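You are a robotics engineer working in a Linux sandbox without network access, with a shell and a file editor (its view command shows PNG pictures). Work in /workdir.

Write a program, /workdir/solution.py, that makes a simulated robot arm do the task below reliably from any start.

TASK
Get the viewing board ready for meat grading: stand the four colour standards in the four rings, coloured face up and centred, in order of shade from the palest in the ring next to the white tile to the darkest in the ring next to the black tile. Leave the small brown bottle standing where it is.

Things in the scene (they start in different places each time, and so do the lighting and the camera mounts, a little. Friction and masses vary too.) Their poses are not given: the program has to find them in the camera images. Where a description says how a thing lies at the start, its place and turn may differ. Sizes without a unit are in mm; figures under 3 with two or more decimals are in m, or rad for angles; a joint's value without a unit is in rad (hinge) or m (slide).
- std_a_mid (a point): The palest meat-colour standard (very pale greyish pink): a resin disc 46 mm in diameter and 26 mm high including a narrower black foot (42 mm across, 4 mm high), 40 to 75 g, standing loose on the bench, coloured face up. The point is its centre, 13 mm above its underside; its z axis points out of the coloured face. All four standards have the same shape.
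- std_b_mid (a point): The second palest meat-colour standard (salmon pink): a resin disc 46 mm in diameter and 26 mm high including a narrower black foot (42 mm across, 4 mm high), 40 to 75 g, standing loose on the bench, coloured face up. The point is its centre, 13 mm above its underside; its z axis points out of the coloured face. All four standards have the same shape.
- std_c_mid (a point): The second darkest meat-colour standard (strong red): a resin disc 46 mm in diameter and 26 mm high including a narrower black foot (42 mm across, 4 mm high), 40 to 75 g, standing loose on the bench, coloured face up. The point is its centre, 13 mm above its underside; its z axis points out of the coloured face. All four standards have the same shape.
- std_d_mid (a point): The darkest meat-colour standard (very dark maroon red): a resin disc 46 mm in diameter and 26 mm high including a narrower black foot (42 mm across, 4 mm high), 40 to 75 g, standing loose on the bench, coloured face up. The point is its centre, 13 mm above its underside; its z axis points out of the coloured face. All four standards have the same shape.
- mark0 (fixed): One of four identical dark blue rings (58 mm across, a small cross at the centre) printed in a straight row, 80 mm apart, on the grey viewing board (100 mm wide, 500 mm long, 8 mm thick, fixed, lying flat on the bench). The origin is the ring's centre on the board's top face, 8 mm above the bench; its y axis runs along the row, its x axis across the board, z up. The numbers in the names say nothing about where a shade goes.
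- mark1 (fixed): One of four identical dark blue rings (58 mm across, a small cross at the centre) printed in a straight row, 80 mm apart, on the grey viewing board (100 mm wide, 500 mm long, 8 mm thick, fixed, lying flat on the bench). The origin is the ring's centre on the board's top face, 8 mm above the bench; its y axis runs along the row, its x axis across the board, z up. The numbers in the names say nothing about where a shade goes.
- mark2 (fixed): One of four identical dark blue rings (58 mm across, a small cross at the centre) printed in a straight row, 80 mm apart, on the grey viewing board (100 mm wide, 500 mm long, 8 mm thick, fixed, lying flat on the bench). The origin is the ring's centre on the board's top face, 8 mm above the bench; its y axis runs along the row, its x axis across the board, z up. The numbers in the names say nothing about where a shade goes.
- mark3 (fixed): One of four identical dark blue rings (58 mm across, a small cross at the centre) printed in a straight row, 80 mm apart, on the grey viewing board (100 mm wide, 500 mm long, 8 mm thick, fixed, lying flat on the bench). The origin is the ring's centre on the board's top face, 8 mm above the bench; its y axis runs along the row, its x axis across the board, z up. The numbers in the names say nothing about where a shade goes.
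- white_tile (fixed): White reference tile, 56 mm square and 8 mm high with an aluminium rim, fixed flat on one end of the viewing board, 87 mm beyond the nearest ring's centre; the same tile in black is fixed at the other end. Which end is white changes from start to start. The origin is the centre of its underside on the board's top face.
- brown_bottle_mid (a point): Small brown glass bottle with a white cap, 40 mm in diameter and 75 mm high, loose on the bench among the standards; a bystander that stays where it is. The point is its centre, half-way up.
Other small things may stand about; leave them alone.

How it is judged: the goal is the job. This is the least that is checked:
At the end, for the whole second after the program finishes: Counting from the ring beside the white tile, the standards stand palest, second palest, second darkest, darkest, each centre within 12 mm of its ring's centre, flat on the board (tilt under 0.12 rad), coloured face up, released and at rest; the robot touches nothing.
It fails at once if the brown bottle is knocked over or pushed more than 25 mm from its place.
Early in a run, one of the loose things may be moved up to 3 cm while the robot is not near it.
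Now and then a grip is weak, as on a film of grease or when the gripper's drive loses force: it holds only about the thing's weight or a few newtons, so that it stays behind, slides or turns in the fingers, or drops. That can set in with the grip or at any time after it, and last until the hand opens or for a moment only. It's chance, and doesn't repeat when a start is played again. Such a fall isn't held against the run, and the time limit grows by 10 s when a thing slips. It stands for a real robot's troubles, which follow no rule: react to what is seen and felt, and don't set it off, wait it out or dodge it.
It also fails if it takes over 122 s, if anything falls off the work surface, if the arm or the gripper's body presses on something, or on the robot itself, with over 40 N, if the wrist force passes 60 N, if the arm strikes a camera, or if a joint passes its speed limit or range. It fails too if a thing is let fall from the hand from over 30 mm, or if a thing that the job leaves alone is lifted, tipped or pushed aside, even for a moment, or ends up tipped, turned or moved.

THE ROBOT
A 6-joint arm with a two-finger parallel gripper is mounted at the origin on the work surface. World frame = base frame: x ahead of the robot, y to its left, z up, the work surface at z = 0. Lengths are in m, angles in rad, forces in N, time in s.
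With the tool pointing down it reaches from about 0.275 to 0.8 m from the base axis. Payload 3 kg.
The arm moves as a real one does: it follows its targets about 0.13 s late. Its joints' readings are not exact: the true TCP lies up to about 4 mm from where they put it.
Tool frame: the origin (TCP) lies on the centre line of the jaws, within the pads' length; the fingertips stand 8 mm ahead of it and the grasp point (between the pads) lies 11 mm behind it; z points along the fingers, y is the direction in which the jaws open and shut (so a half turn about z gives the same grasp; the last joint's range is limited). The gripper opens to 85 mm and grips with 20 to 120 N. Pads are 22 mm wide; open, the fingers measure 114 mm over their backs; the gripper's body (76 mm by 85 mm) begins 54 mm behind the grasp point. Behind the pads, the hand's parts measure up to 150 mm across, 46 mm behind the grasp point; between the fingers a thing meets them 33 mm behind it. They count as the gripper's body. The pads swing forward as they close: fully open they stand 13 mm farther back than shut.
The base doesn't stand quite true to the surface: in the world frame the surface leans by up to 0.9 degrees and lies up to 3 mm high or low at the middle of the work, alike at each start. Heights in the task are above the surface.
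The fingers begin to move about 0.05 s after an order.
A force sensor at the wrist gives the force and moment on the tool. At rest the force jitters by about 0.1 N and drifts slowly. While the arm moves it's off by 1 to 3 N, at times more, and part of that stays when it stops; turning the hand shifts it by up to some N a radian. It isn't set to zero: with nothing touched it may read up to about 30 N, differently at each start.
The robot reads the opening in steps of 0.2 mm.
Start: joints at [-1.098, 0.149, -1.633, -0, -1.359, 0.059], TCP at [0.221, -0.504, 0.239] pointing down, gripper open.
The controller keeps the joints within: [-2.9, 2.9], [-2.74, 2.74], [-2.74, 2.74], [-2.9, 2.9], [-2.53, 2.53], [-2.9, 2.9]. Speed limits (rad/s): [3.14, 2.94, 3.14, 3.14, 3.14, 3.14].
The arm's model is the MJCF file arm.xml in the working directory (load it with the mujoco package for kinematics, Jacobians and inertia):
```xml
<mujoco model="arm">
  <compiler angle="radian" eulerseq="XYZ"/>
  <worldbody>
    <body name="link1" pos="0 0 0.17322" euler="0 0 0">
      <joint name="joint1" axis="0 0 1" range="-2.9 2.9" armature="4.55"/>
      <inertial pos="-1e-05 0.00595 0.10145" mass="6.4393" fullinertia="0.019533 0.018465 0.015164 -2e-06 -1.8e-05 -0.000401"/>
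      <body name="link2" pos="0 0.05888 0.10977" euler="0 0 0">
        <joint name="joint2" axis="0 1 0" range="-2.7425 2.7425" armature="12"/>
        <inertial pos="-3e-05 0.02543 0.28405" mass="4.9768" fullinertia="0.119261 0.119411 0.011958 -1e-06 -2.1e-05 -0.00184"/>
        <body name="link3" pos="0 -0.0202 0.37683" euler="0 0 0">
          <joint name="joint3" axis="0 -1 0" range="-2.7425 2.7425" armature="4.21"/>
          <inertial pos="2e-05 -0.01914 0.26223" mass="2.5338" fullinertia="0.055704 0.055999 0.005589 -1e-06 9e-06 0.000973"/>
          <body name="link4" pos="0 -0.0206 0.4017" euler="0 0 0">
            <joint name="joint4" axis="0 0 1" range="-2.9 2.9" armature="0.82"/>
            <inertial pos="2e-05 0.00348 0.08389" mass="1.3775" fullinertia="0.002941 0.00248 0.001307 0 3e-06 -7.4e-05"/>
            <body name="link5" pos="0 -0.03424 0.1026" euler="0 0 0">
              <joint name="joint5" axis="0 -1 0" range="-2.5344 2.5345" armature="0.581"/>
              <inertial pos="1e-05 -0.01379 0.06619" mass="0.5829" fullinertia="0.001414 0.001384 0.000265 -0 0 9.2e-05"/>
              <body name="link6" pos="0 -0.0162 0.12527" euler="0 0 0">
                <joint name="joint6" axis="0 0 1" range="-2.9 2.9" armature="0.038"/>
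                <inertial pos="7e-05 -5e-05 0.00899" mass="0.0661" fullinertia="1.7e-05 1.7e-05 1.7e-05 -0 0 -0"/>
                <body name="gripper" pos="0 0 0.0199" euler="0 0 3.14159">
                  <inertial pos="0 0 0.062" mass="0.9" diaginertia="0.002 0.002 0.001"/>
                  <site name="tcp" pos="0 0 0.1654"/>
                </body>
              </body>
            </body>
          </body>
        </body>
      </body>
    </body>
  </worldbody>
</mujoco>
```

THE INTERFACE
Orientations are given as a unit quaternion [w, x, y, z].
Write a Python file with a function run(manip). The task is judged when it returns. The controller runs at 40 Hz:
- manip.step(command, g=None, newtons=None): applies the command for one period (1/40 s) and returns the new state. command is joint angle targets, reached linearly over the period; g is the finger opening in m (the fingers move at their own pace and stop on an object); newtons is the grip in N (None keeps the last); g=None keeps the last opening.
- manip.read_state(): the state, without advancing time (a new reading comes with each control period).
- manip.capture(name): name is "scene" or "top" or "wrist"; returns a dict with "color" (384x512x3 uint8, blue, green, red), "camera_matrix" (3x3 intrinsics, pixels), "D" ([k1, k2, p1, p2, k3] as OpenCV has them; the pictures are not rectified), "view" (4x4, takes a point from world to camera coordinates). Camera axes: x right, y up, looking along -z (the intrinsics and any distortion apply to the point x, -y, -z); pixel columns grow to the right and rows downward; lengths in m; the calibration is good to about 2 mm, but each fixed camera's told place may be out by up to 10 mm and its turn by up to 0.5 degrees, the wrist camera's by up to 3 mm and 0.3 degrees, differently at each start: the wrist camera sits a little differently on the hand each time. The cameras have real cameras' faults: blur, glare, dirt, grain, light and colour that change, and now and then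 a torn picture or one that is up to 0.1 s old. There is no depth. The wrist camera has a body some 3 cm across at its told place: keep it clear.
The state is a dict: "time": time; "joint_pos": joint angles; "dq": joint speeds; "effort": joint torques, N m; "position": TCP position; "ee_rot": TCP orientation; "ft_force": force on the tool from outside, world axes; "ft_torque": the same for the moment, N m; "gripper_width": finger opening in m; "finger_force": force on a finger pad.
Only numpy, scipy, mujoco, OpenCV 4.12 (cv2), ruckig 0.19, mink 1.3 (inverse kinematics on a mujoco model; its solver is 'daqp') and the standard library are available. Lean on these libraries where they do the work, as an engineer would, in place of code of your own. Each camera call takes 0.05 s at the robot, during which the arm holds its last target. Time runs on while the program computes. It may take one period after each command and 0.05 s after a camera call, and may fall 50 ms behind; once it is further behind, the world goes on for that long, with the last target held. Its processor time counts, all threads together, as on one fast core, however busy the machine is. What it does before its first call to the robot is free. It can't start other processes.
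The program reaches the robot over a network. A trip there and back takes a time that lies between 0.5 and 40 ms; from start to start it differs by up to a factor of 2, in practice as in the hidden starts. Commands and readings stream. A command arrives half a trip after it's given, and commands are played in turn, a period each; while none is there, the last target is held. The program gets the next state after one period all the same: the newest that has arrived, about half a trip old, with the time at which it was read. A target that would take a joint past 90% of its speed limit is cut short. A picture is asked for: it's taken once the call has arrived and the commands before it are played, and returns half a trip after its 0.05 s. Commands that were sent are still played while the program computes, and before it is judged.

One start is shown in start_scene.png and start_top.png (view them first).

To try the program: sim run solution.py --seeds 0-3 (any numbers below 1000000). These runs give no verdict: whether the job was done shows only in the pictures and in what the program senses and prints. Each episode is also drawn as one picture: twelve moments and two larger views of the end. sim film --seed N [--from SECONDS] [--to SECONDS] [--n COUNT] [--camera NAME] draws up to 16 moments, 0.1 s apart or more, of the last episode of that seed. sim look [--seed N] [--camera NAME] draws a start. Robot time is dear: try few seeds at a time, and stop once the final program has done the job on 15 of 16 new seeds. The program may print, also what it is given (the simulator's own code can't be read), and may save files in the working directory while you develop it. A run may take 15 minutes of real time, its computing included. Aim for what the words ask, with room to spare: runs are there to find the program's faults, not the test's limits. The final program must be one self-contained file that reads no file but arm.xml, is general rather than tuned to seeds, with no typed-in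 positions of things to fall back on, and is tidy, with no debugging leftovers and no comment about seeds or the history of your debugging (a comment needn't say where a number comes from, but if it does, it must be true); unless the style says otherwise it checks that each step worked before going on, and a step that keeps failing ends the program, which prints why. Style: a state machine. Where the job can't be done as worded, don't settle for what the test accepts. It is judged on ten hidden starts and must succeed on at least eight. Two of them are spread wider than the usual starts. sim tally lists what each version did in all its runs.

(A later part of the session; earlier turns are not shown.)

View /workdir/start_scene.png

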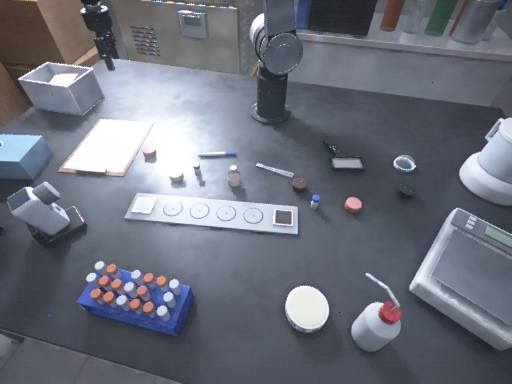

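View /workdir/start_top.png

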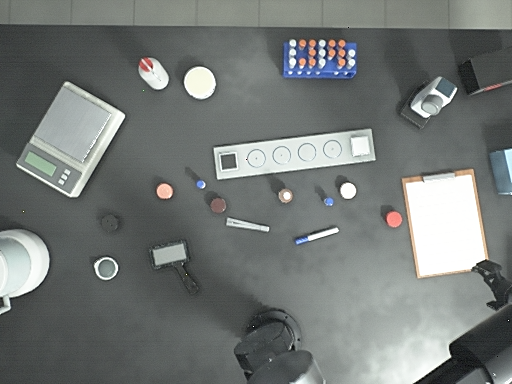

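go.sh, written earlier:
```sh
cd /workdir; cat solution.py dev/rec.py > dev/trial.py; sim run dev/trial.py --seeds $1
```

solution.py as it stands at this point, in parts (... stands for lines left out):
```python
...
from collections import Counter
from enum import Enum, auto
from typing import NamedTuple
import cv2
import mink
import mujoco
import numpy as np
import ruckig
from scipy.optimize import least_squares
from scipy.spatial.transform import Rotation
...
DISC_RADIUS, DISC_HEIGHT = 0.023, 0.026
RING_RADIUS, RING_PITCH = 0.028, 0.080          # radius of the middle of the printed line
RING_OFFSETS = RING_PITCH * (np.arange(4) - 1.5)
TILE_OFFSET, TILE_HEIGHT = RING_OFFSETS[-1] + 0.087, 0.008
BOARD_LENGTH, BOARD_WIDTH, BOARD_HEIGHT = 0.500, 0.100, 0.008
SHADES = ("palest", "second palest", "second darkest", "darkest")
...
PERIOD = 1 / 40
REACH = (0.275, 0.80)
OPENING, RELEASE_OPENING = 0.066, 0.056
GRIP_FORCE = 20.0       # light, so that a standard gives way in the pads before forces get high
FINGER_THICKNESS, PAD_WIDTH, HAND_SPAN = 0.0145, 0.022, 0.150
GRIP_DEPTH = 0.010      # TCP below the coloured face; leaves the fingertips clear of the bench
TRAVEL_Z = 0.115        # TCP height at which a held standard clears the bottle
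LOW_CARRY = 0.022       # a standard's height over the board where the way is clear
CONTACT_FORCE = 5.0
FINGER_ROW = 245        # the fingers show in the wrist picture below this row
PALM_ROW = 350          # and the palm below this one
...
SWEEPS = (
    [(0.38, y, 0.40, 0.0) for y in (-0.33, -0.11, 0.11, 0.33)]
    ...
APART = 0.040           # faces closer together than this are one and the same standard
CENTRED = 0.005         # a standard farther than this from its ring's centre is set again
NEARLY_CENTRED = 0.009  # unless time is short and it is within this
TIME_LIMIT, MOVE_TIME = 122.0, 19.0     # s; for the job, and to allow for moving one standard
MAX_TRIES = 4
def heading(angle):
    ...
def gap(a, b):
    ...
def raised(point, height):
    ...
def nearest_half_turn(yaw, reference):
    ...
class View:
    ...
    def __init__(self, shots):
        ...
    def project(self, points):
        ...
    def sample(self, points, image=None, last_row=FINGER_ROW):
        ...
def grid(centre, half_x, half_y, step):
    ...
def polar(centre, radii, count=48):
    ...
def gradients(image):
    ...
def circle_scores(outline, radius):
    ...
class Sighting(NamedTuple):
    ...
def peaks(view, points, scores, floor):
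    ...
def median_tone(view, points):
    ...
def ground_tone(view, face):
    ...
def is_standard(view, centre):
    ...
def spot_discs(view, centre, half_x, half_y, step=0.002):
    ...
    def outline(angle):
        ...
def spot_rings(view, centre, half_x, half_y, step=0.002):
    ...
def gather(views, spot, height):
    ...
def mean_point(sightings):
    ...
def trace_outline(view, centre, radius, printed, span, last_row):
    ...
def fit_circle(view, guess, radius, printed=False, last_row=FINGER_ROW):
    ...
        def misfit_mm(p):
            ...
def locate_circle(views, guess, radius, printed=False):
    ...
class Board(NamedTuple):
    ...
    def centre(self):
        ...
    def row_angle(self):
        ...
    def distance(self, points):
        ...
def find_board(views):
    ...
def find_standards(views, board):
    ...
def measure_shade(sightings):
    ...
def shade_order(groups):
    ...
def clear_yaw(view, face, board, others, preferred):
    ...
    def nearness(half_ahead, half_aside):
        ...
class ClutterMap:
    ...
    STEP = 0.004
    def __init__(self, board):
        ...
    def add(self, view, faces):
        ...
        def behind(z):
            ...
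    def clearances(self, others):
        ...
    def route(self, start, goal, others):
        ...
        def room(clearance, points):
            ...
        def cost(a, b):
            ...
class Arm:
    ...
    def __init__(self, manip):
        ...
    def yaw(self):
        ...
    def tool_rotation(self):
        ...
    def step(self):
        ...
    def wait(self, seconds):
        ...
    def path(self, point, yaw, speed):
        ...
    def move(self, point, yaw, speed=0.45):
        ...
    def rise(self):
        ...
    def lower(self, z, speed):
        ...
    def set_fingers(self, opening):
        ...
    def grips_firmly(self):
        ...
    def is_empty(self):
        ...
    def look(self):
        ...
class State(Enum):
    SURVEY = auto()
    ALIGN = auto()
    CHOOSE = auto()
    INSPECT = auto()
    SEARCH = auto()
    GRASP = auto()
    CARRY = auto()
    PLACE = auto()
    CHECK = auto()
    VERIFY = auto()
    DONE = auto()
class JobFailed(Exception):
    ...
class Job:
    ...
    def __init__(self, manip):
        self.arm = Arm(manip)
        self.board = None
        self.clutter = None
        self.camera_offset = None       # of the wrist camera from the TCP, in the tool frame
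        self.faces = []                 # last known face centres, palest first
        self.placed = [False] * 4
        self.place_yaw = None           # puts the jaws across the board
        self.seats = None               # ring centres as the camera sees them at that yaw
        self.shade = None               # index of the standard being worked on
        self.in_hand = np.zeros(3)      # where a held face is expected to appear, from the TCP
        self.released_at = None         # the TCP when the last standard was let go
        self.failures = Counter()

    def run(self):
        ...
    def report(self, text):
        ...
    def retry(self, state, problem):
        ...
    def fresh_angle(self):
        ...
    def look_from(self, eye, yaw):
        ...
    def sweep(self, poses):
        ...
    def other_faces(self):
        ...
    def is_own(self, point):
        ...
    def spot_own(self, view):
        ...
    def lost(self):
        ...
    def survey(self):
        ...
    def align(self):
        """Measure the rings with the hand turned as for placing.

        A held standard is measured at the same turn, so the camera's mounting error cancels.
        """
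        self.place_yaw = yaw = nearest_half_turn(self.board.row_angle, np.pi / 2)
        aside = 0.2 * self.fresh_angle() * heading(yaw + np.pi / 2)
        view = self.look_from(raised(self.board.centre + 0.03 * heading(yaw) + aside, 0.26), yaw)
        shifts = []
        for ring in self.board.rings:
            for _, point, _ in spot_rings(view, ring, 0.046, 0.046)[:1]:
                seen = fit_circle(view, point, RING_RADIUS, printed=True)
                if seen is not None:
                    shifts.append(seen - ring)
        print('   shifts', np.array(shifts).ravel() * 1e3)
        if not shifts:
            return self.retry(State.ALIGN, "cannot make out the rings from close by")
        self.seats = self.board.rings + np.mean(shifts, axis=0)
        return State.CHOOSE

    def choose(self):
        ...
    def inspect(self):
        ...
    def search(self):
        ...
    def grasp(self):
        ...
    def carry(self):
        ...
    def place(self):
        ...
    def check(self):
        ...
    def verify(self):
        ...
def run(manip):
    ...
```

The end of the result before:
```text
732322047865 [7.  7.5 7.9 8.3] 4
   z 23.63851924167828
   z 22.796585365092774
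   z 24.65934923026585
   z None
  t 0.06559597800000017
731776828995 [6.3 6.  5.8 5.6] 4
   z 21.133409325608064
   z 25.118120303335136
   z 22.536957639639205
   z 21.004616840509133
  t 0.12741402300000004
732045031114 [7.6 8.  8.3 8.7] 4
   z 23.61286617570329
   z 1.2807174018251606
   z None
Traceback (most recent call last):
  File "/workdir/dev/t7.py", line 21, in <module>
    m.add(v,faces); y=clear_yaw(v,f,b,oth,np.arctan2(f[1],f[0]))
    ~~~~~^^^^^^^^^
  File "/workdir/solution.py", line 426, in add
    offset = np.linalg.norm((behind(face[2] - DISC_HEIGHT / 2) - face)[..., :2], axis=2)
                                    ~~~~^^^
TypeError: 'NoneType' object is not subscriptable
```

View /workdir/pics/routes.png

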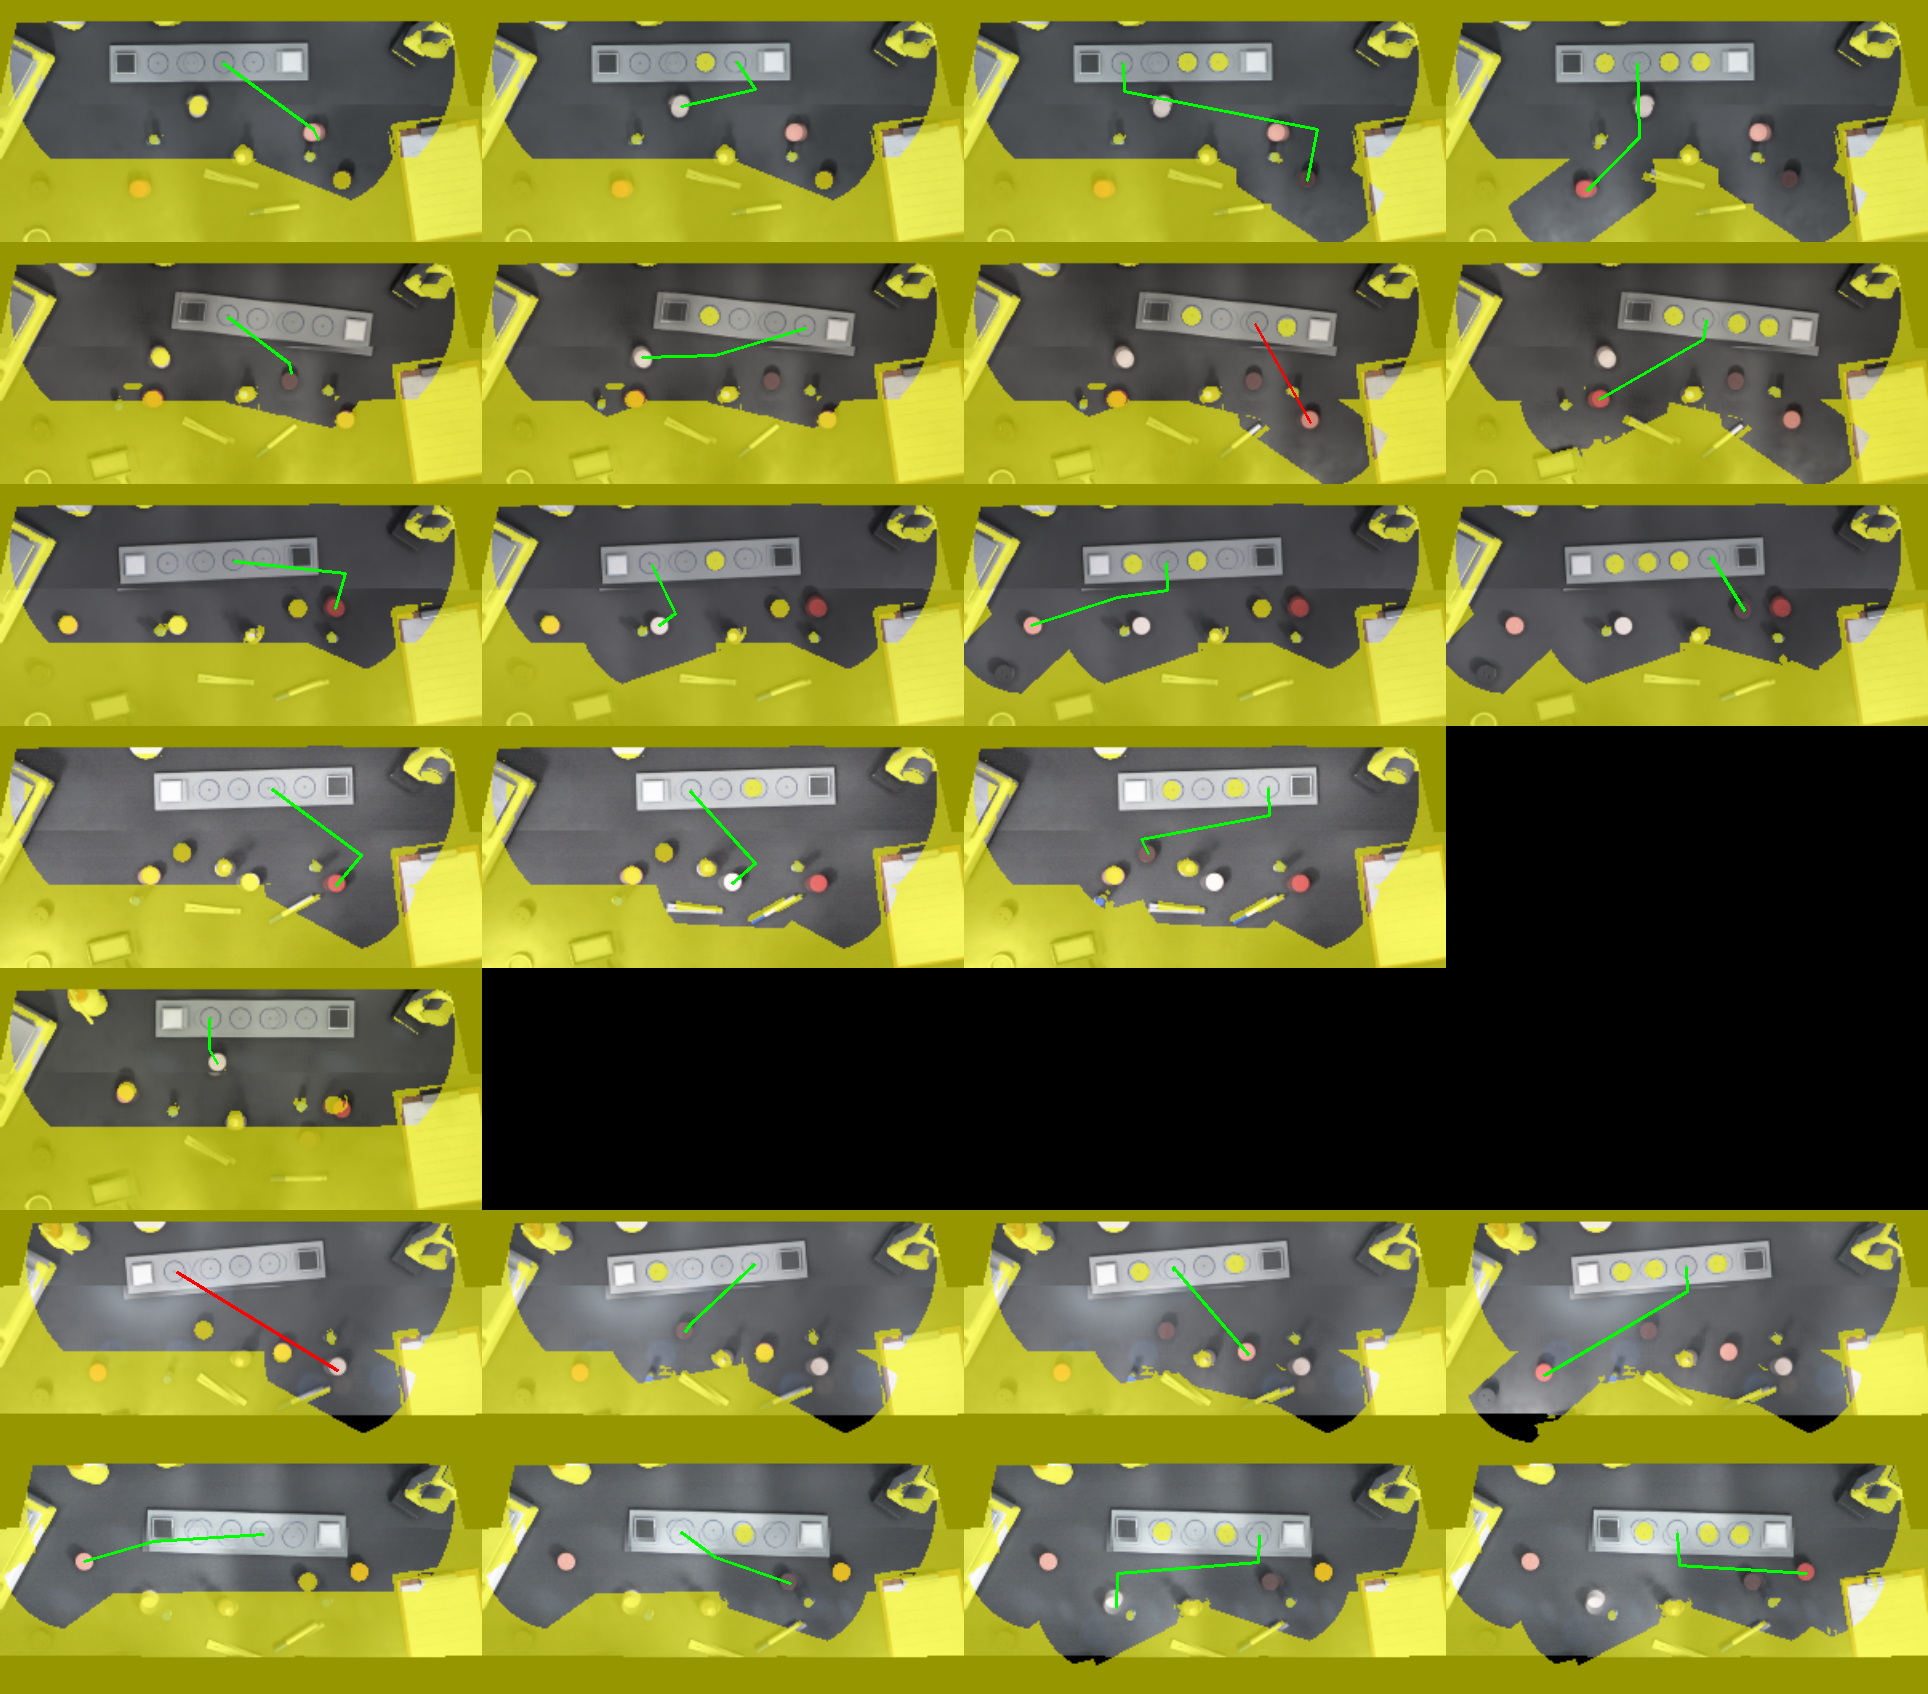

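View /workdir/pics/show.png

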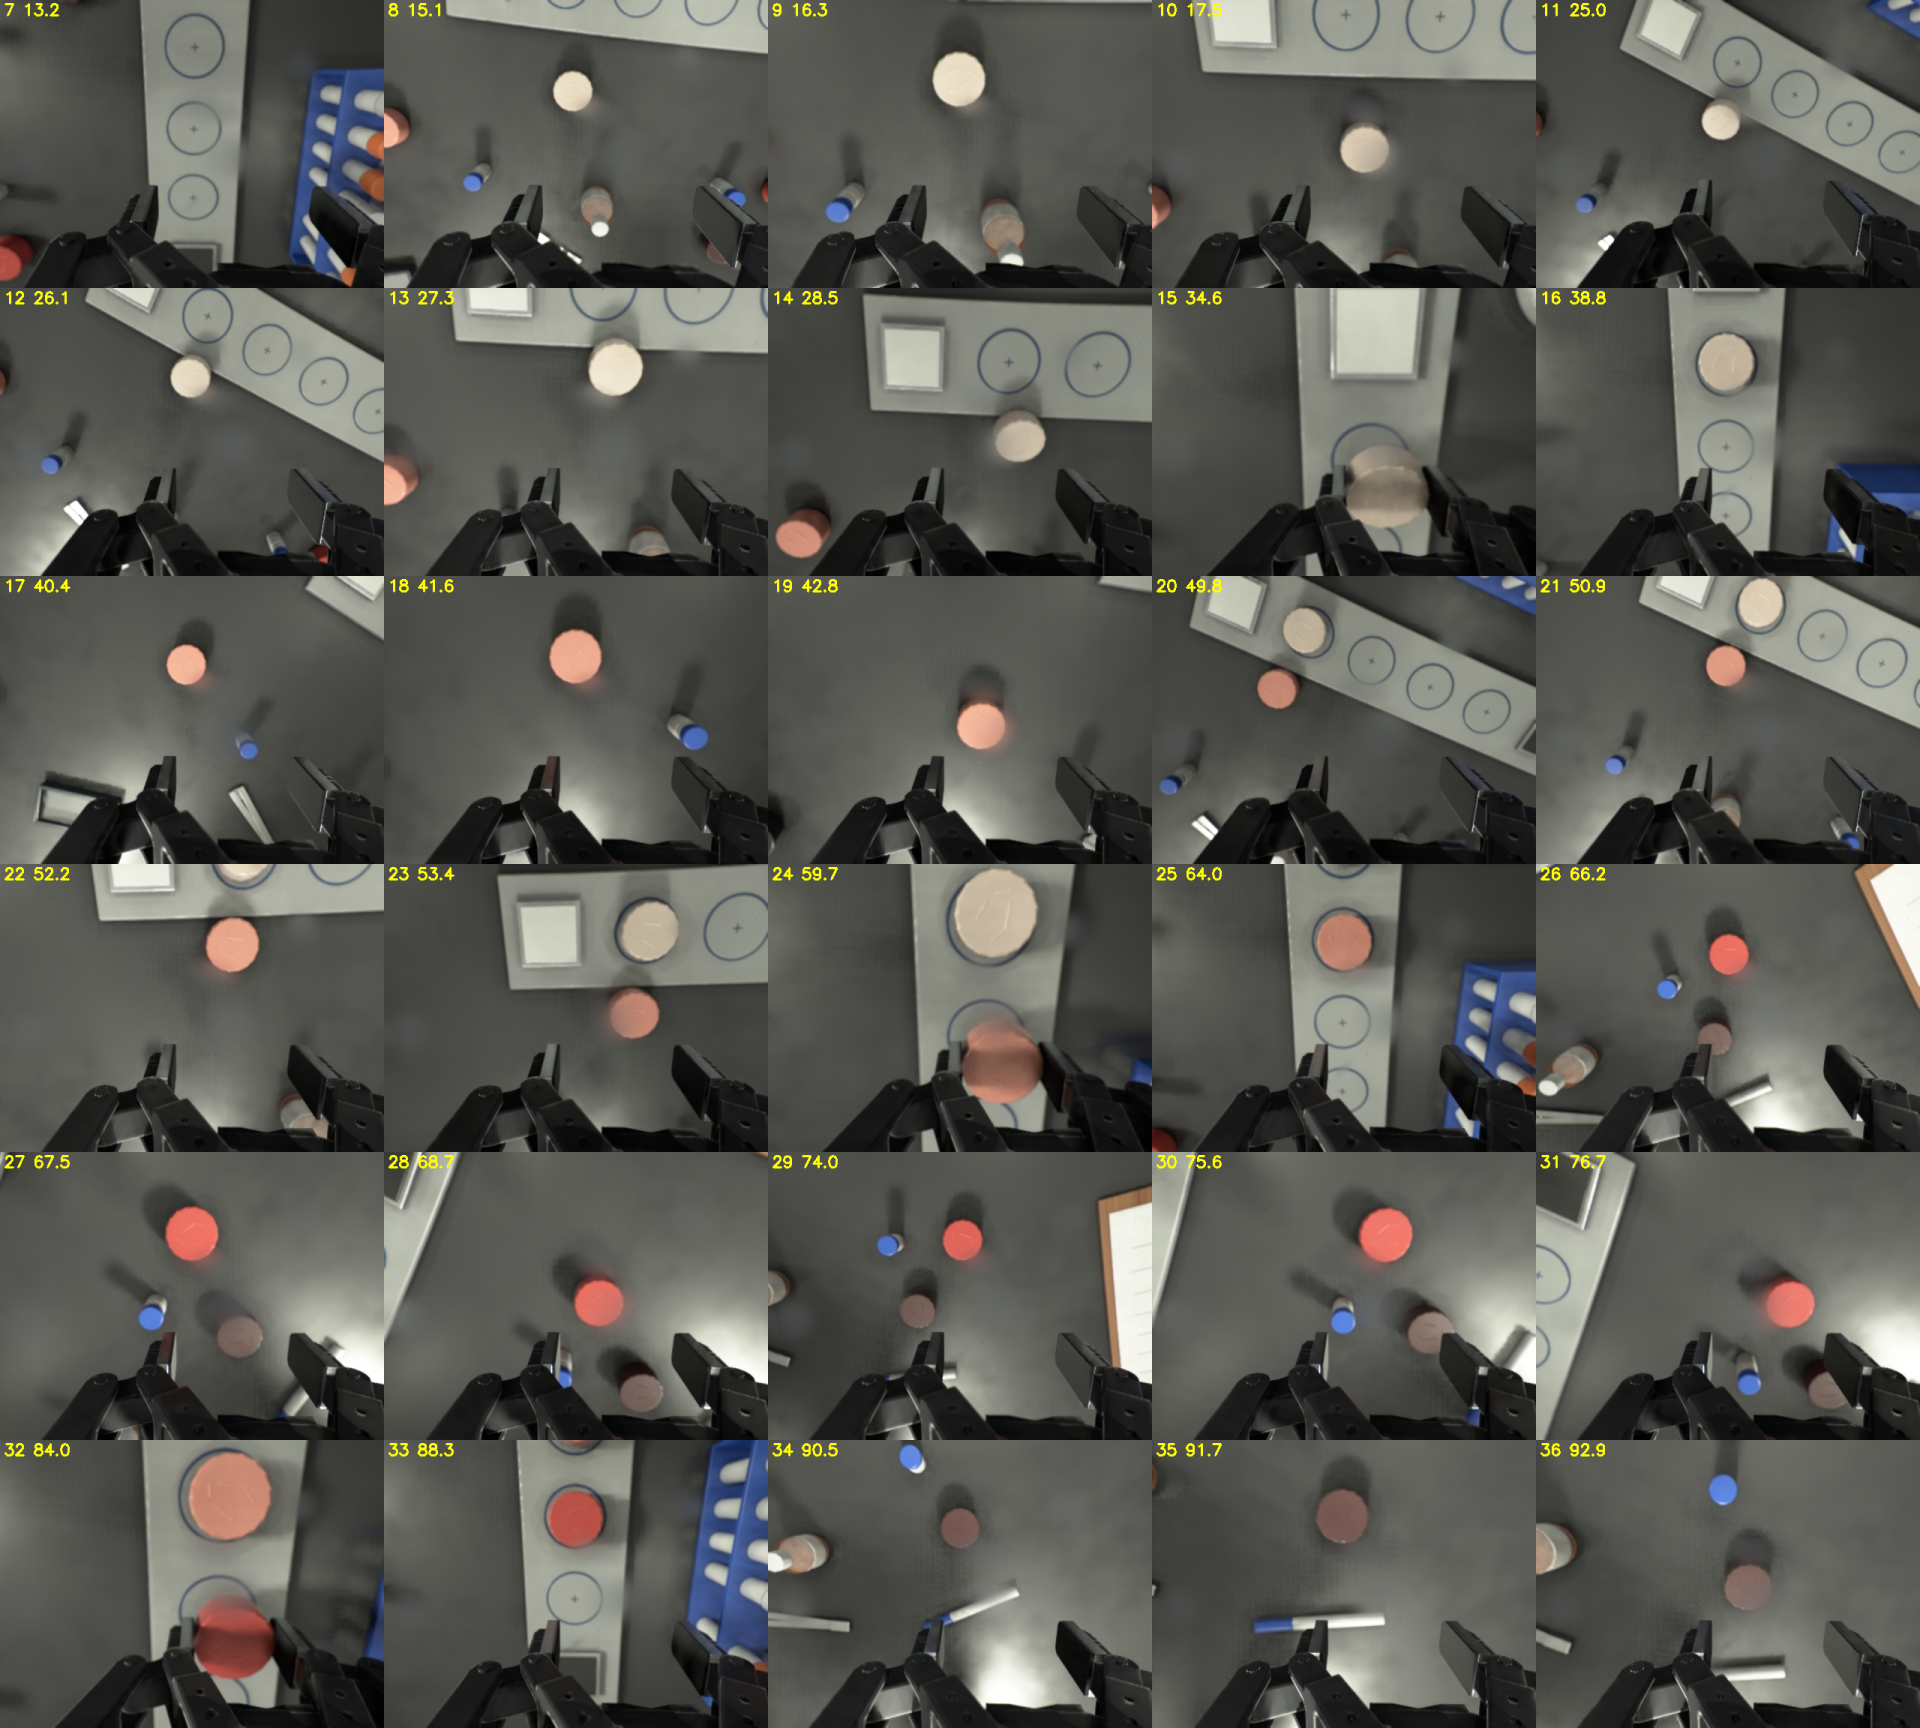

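```bash
cd /workdir; python - <<'E'
s=open('solution.py').read()
def rep(a,b):
    global s
    assert s.count(a)==1,(s.count(a),a)
    s=s.replace(a,b)
rep("nearest_half_turn(self.board.row_angle, np.pi / 2)","nearest_half_turn(self.board.row_angle + np.pi / 2, 0.0)")
rep("# puts the jaws across the board","# jaws along the row: the hand stays over the board")
rep("self.board.centre + 0.03 * heading(yaw) + aside, 0.26)","self.board.centre + aside, 0.26)")
open('solution.py','w').write(s)
E
time sh dev/go.sh 40-43
```

```text
seed 40: ran (75.88 s, 0.32 s of it while the program computed)
  peaks (forces smoothed over 0.04 s; joint_speed as a share of its limit): {'wrist_N': 14.82, 'joint_speed': 0.54}
  printed:
    tag 148196450154
       shifts [ 1.7 -1.6  0.   1.5 -1.7  0.   1.3 -1.9  0.   1.1 -2.1  0. ]
       face [509.9  45.4  21.4] dz -0.819770441203977 turn 9.999999999999998
       route [509.9  45.4 580.   60.  643.   54.3]
       held [ 2.   1.  10.1]
       touch [-0.  -0.  -0.7] 21.826378405094147
    [ 26.3 s] palest standard: stands 1.6 mm from its ring's centre
       face [421.6 309.5  18.8] dz -3.468925776580846 turn 35.0
       route [ 421.6  309.5  540.   300.   555.1  -96.1  622.5 -104.8]
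       held [ 0.3  0.4 10.1]
       touch [ 0.3 -0.8 -8.1] 7.4183177459053695
    [ 43.0 s] second darkest standard: stands 0.3 mm from its ring's centre
       face [ 342.2 -220.6   21.5] dz -0.7681621853138538 turn 25.0
       route [ 342.2 -220.6  400.  -120.   612.3 -184.3]
       held [ 3.   2.5 10. ]
       touch [ 0.4 -0.1  0.5] 21.91364049911499
    [ 57.4 s] darkest standard: stands 2.6 mm from its ring's centre
       face [ 353.9 -347.3   21.4] dz -0.8411602516193751 turn -40.00000000000001
       route [ 353.9 -347.3  360.  -140.   632.7  -25.2]
       held [ 1.5  1.5 10.1]
       touch [-0.2 -0.3 -1.2] 21.813115775585175
    [ 72.7 s] second palest standard: stands 1.5 mm from its ring's centre
       final [-0.3 -1.8 26. ]
       final [ 0.4 -2.5 26. ]
       final [ 1.1 -1.1 26. ]
       final [-0.6 -1.8 26. ]
       shades [289.4  10.6 284.8  38.8 277.6  96.2 221.9  34.5]
    [ 74.2 s] done: the four standards stand in their rings, in order of shade
seed 41: ran (87.45 s, 0.33 s of it while the program computed)
  peaks (forces smoothed over 0.04 s; joint_speed as a share of its limit): {'wrist_N': 27.23, 'joint_speed': 0.56}
  printed:
    tag 148288718118
       shifts [ 2.5 -0.1  0.   2.1 -0.2  0.   1.6 -0.2  0.   1.1 -0.1  0. ]
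       face [ 425.5 -203.4   26.4] dz -0.610407517784569 turn -35.0
       route [ 425.5 -203.4  460.  -160.   558.7  -10.6]
       held [ 1.1 -0.4 10.1]
       touch [-0.1  0.2 -0.7] 21.974872648715973
    [ 26.6 s] second palest standard: stands 1.0 mm from its ring's centre
       face [531.6 258.3  24.2] dz -2.895994413881664 turn 24.999999999999996
       route [531.6 258.3 660.   40.  634.6 -83.3 567.  -90.4]
       held [ 0.8 -1.2 10.1]
       touch [-0.2  0.2 -1.2] 21.983816027641296
    [ 41.7 s] second darkest standard: stands 0.9 mm from its ring's centre
       face [ 320.2 -301.7   32.8] dz 5.7352103758150985 turn 0.0
       route [ 320.2 -301.7  460.  -320.   575.3 -170.1]
       held [ 5.2  1.  10. ]
       touch [ 0.2 -0.3  5.2] 22.74580478668213
    [ 55.2 s] darkest standard: stands 5.2 mm from its ring's centre
    [ 55.2 s] darkest standard: off centre
       face [ 567.5 -173.4   33.6] dz -2.3269348658575897 turn -59.99999999999999
       route [ 567.5 -173.4  580.  -200.   575.3 -170.1]
       held [ 2.5  1.  10. ]
       touch [0.4 0.  1.7] 25.365032851696014
    [ 69.5 s] darkest standard: stands 2.9 mm from its ring's centre
       face [523.3 371.1  23.7] dz -3.310170118608284 turn 0.0
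       route [523.3 371.1 560.  260.  550.4  69.2]
       held [ 1.2 -0.4 10.1]
       touch [-0.  -0.1 -0.7] 22.05070674419403
    [ 84.3 s] palest standard: stands 1.3 mm from its ring's centre
       final [ 0.9 -1.9 26. ]
       final [ 0.8 -1.3 26. ]
       final [ 0.5  0.2 26. ]
       final [-0.8 -1.6 26. ]
       shades [284.7  13.3 286.3  51.1 273.7 103.1 214.5  34.5]
    [ 85.8 s] done: the four standards stand in their rings, in order of shade
seed 42: ran (76.18 s, 0.31 s of it while the program computed)
  peaks (forces smoothed over 0.04 s; joint_speed as a share of its limit): {'wrist_N': 15.11, 'joint_speed': 0.63}
  printed:
    tag 148719507474
       shifts [ 0.4 -0.7  0.   0.2 -0.9  0.   0.  -1.   0.  -0.2 -1.4  0. ]
       face [ 437.2 -188.2   23.8] dz -1.1537634760566267 turn 29.999999999999996
       route [ 437.2 -188.2  560.   -60.   596.5   64.8]
       held [-0.4 -0.  10.1]
       touch [ 0.   0.1 -1.5] 21.860758066177368
    [ 26.7 s] palest standard: stands 0.4 mm from its ring's centre
       face [469.1 174.6  22.2] dz -2.795890233061718 turn -65.0
       route [ 469.1  174.6  520.    60.   611.8 -175.1]
       held [ 1.6  0.1 10.1]
       touch [-0.1 -0.4 -0.7] 21.83440536260605
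    [ 41.4 s] darkest standard: stands 0.8 mm from its ring's centre
       face [ 346.4 -228.7   23.5] dz -1.5071777644832842 turn -60.00000000000001
       route None
       held [-0.1  0.3 10.1]
       touch [-0.2  0.4 -1.3] 21.859610974788666
    [ 57.5 s] second palest standard: stands 0.6 mm from its ring's centre
       face [439.8 267.8  22.4] dz -2.580439096377063 turn 24.999999999999996
       route [439.8 267.8 700.  120.  674.6 -90.8 606.7 -95.2]
       held [-0.   0.1 10.1]
       touch [ 0.2 -0.3 -0.1] 21.888848841190338
    [ 73.1 s] second darkest standard: stands 1.1 mm from its ring's centre
       final [ 1. -1. 26.]
       final [ 1.9 -1.6 26. ]
       final [ 0.8 -1.6 26. ]
       final [-0.3 -0.4 26. ]
       shades [285.4  12.  284.8  21.9 281.1  85.5 237.8  26.5]
    [ 74.5 s] done: the four standards stand in their rings, in order of shade
seed 43: ran (72.23 s, 0.47 s of it while the program computed)
  peaks (forces smoothed over 0.04 s; joint_speed as a share of its limit): {'wrist_N': 12.21, 'joint_speed': 0.55}
  printed:
    tag 148089777979
       shifts [ 0.1 -0.1  0.   0.   0.   0.  -0.2 -0.1  0.  -0.2 -0.2  0. ]
       face [537.2 -71.1  24.4] dz -1.3875879511452278 turn -5.000000000000001
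       route [537.2 -71.1 600.  -40.  683.6   2.2]
       held [ 0.6 -1.4 10.1]
       touch [-0.2  0.2 -1.3] 21.604733169078827
    [ 26.5 s] second darkest standard: stands 0.3 mm from its ring's centre
       face [549.9 131.6  23.6] dz -2.157311741736362 turn -29.999999999999996
       route [549.9 131.6 580.  140.  667.4 161.6]
       held [ 0.8 -0.7 10.1]
       touch [-0.3  0.2 -1.4] 21.608595550060272
    [ 39.9 s] palest standard: stands 0.7 mm from its ring's centre
       face [473.4 222.3  23.4] dz -2.3021582289084535 turn -14.999999999999998
       route [473.4 222.3 600.   80.  675.5  81.9]
       held [ 0.9 -0.6 10.1]
       touch [ 0.1 -0.9 -0.6] 21.678442060947418
    [ 53.7 s] second palest standard: stands 1.7 mm from its ring's centre
       face [ 399.5 -337.    22.8] dz -2.949004287012294 turn -45.0
       route [ 399.5 -337.   520.  -300.   691.7  -77.5]
       held [ 0.1 -0.5 10.1]
       touch [ 0.1  0.4 -3.3] 21.602573096752167
    [ 69.1 s] darkest standard: stands 1.4 mm from its ring's centre
       final [ 0.6 -1.4 26. ]
       final [ 0.7 -2.  26. ]
       final [-0.4  0.1 26. ]
       final [ 0.5  0.4 26. ]
       shades [288.8  10.  285.6  39.6 278.  101.2 222.6  31.7]
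    [ 70.5 s] done: the four standards stand in their rings, in order of shade
seed 40 drawn, picture: /workdir/pics/film_35_40.png
seed 41 drawn, picture: /workdir/pics/film_35_41.png
seed 42 drawn, picture: /workdir/pics/film_35_42.png
seed 43 drawn, picture: /workdir/pics/film_35_43.png
4 run

real	4m20.284s
user	0m0.081s
sys	0m0.019s
```

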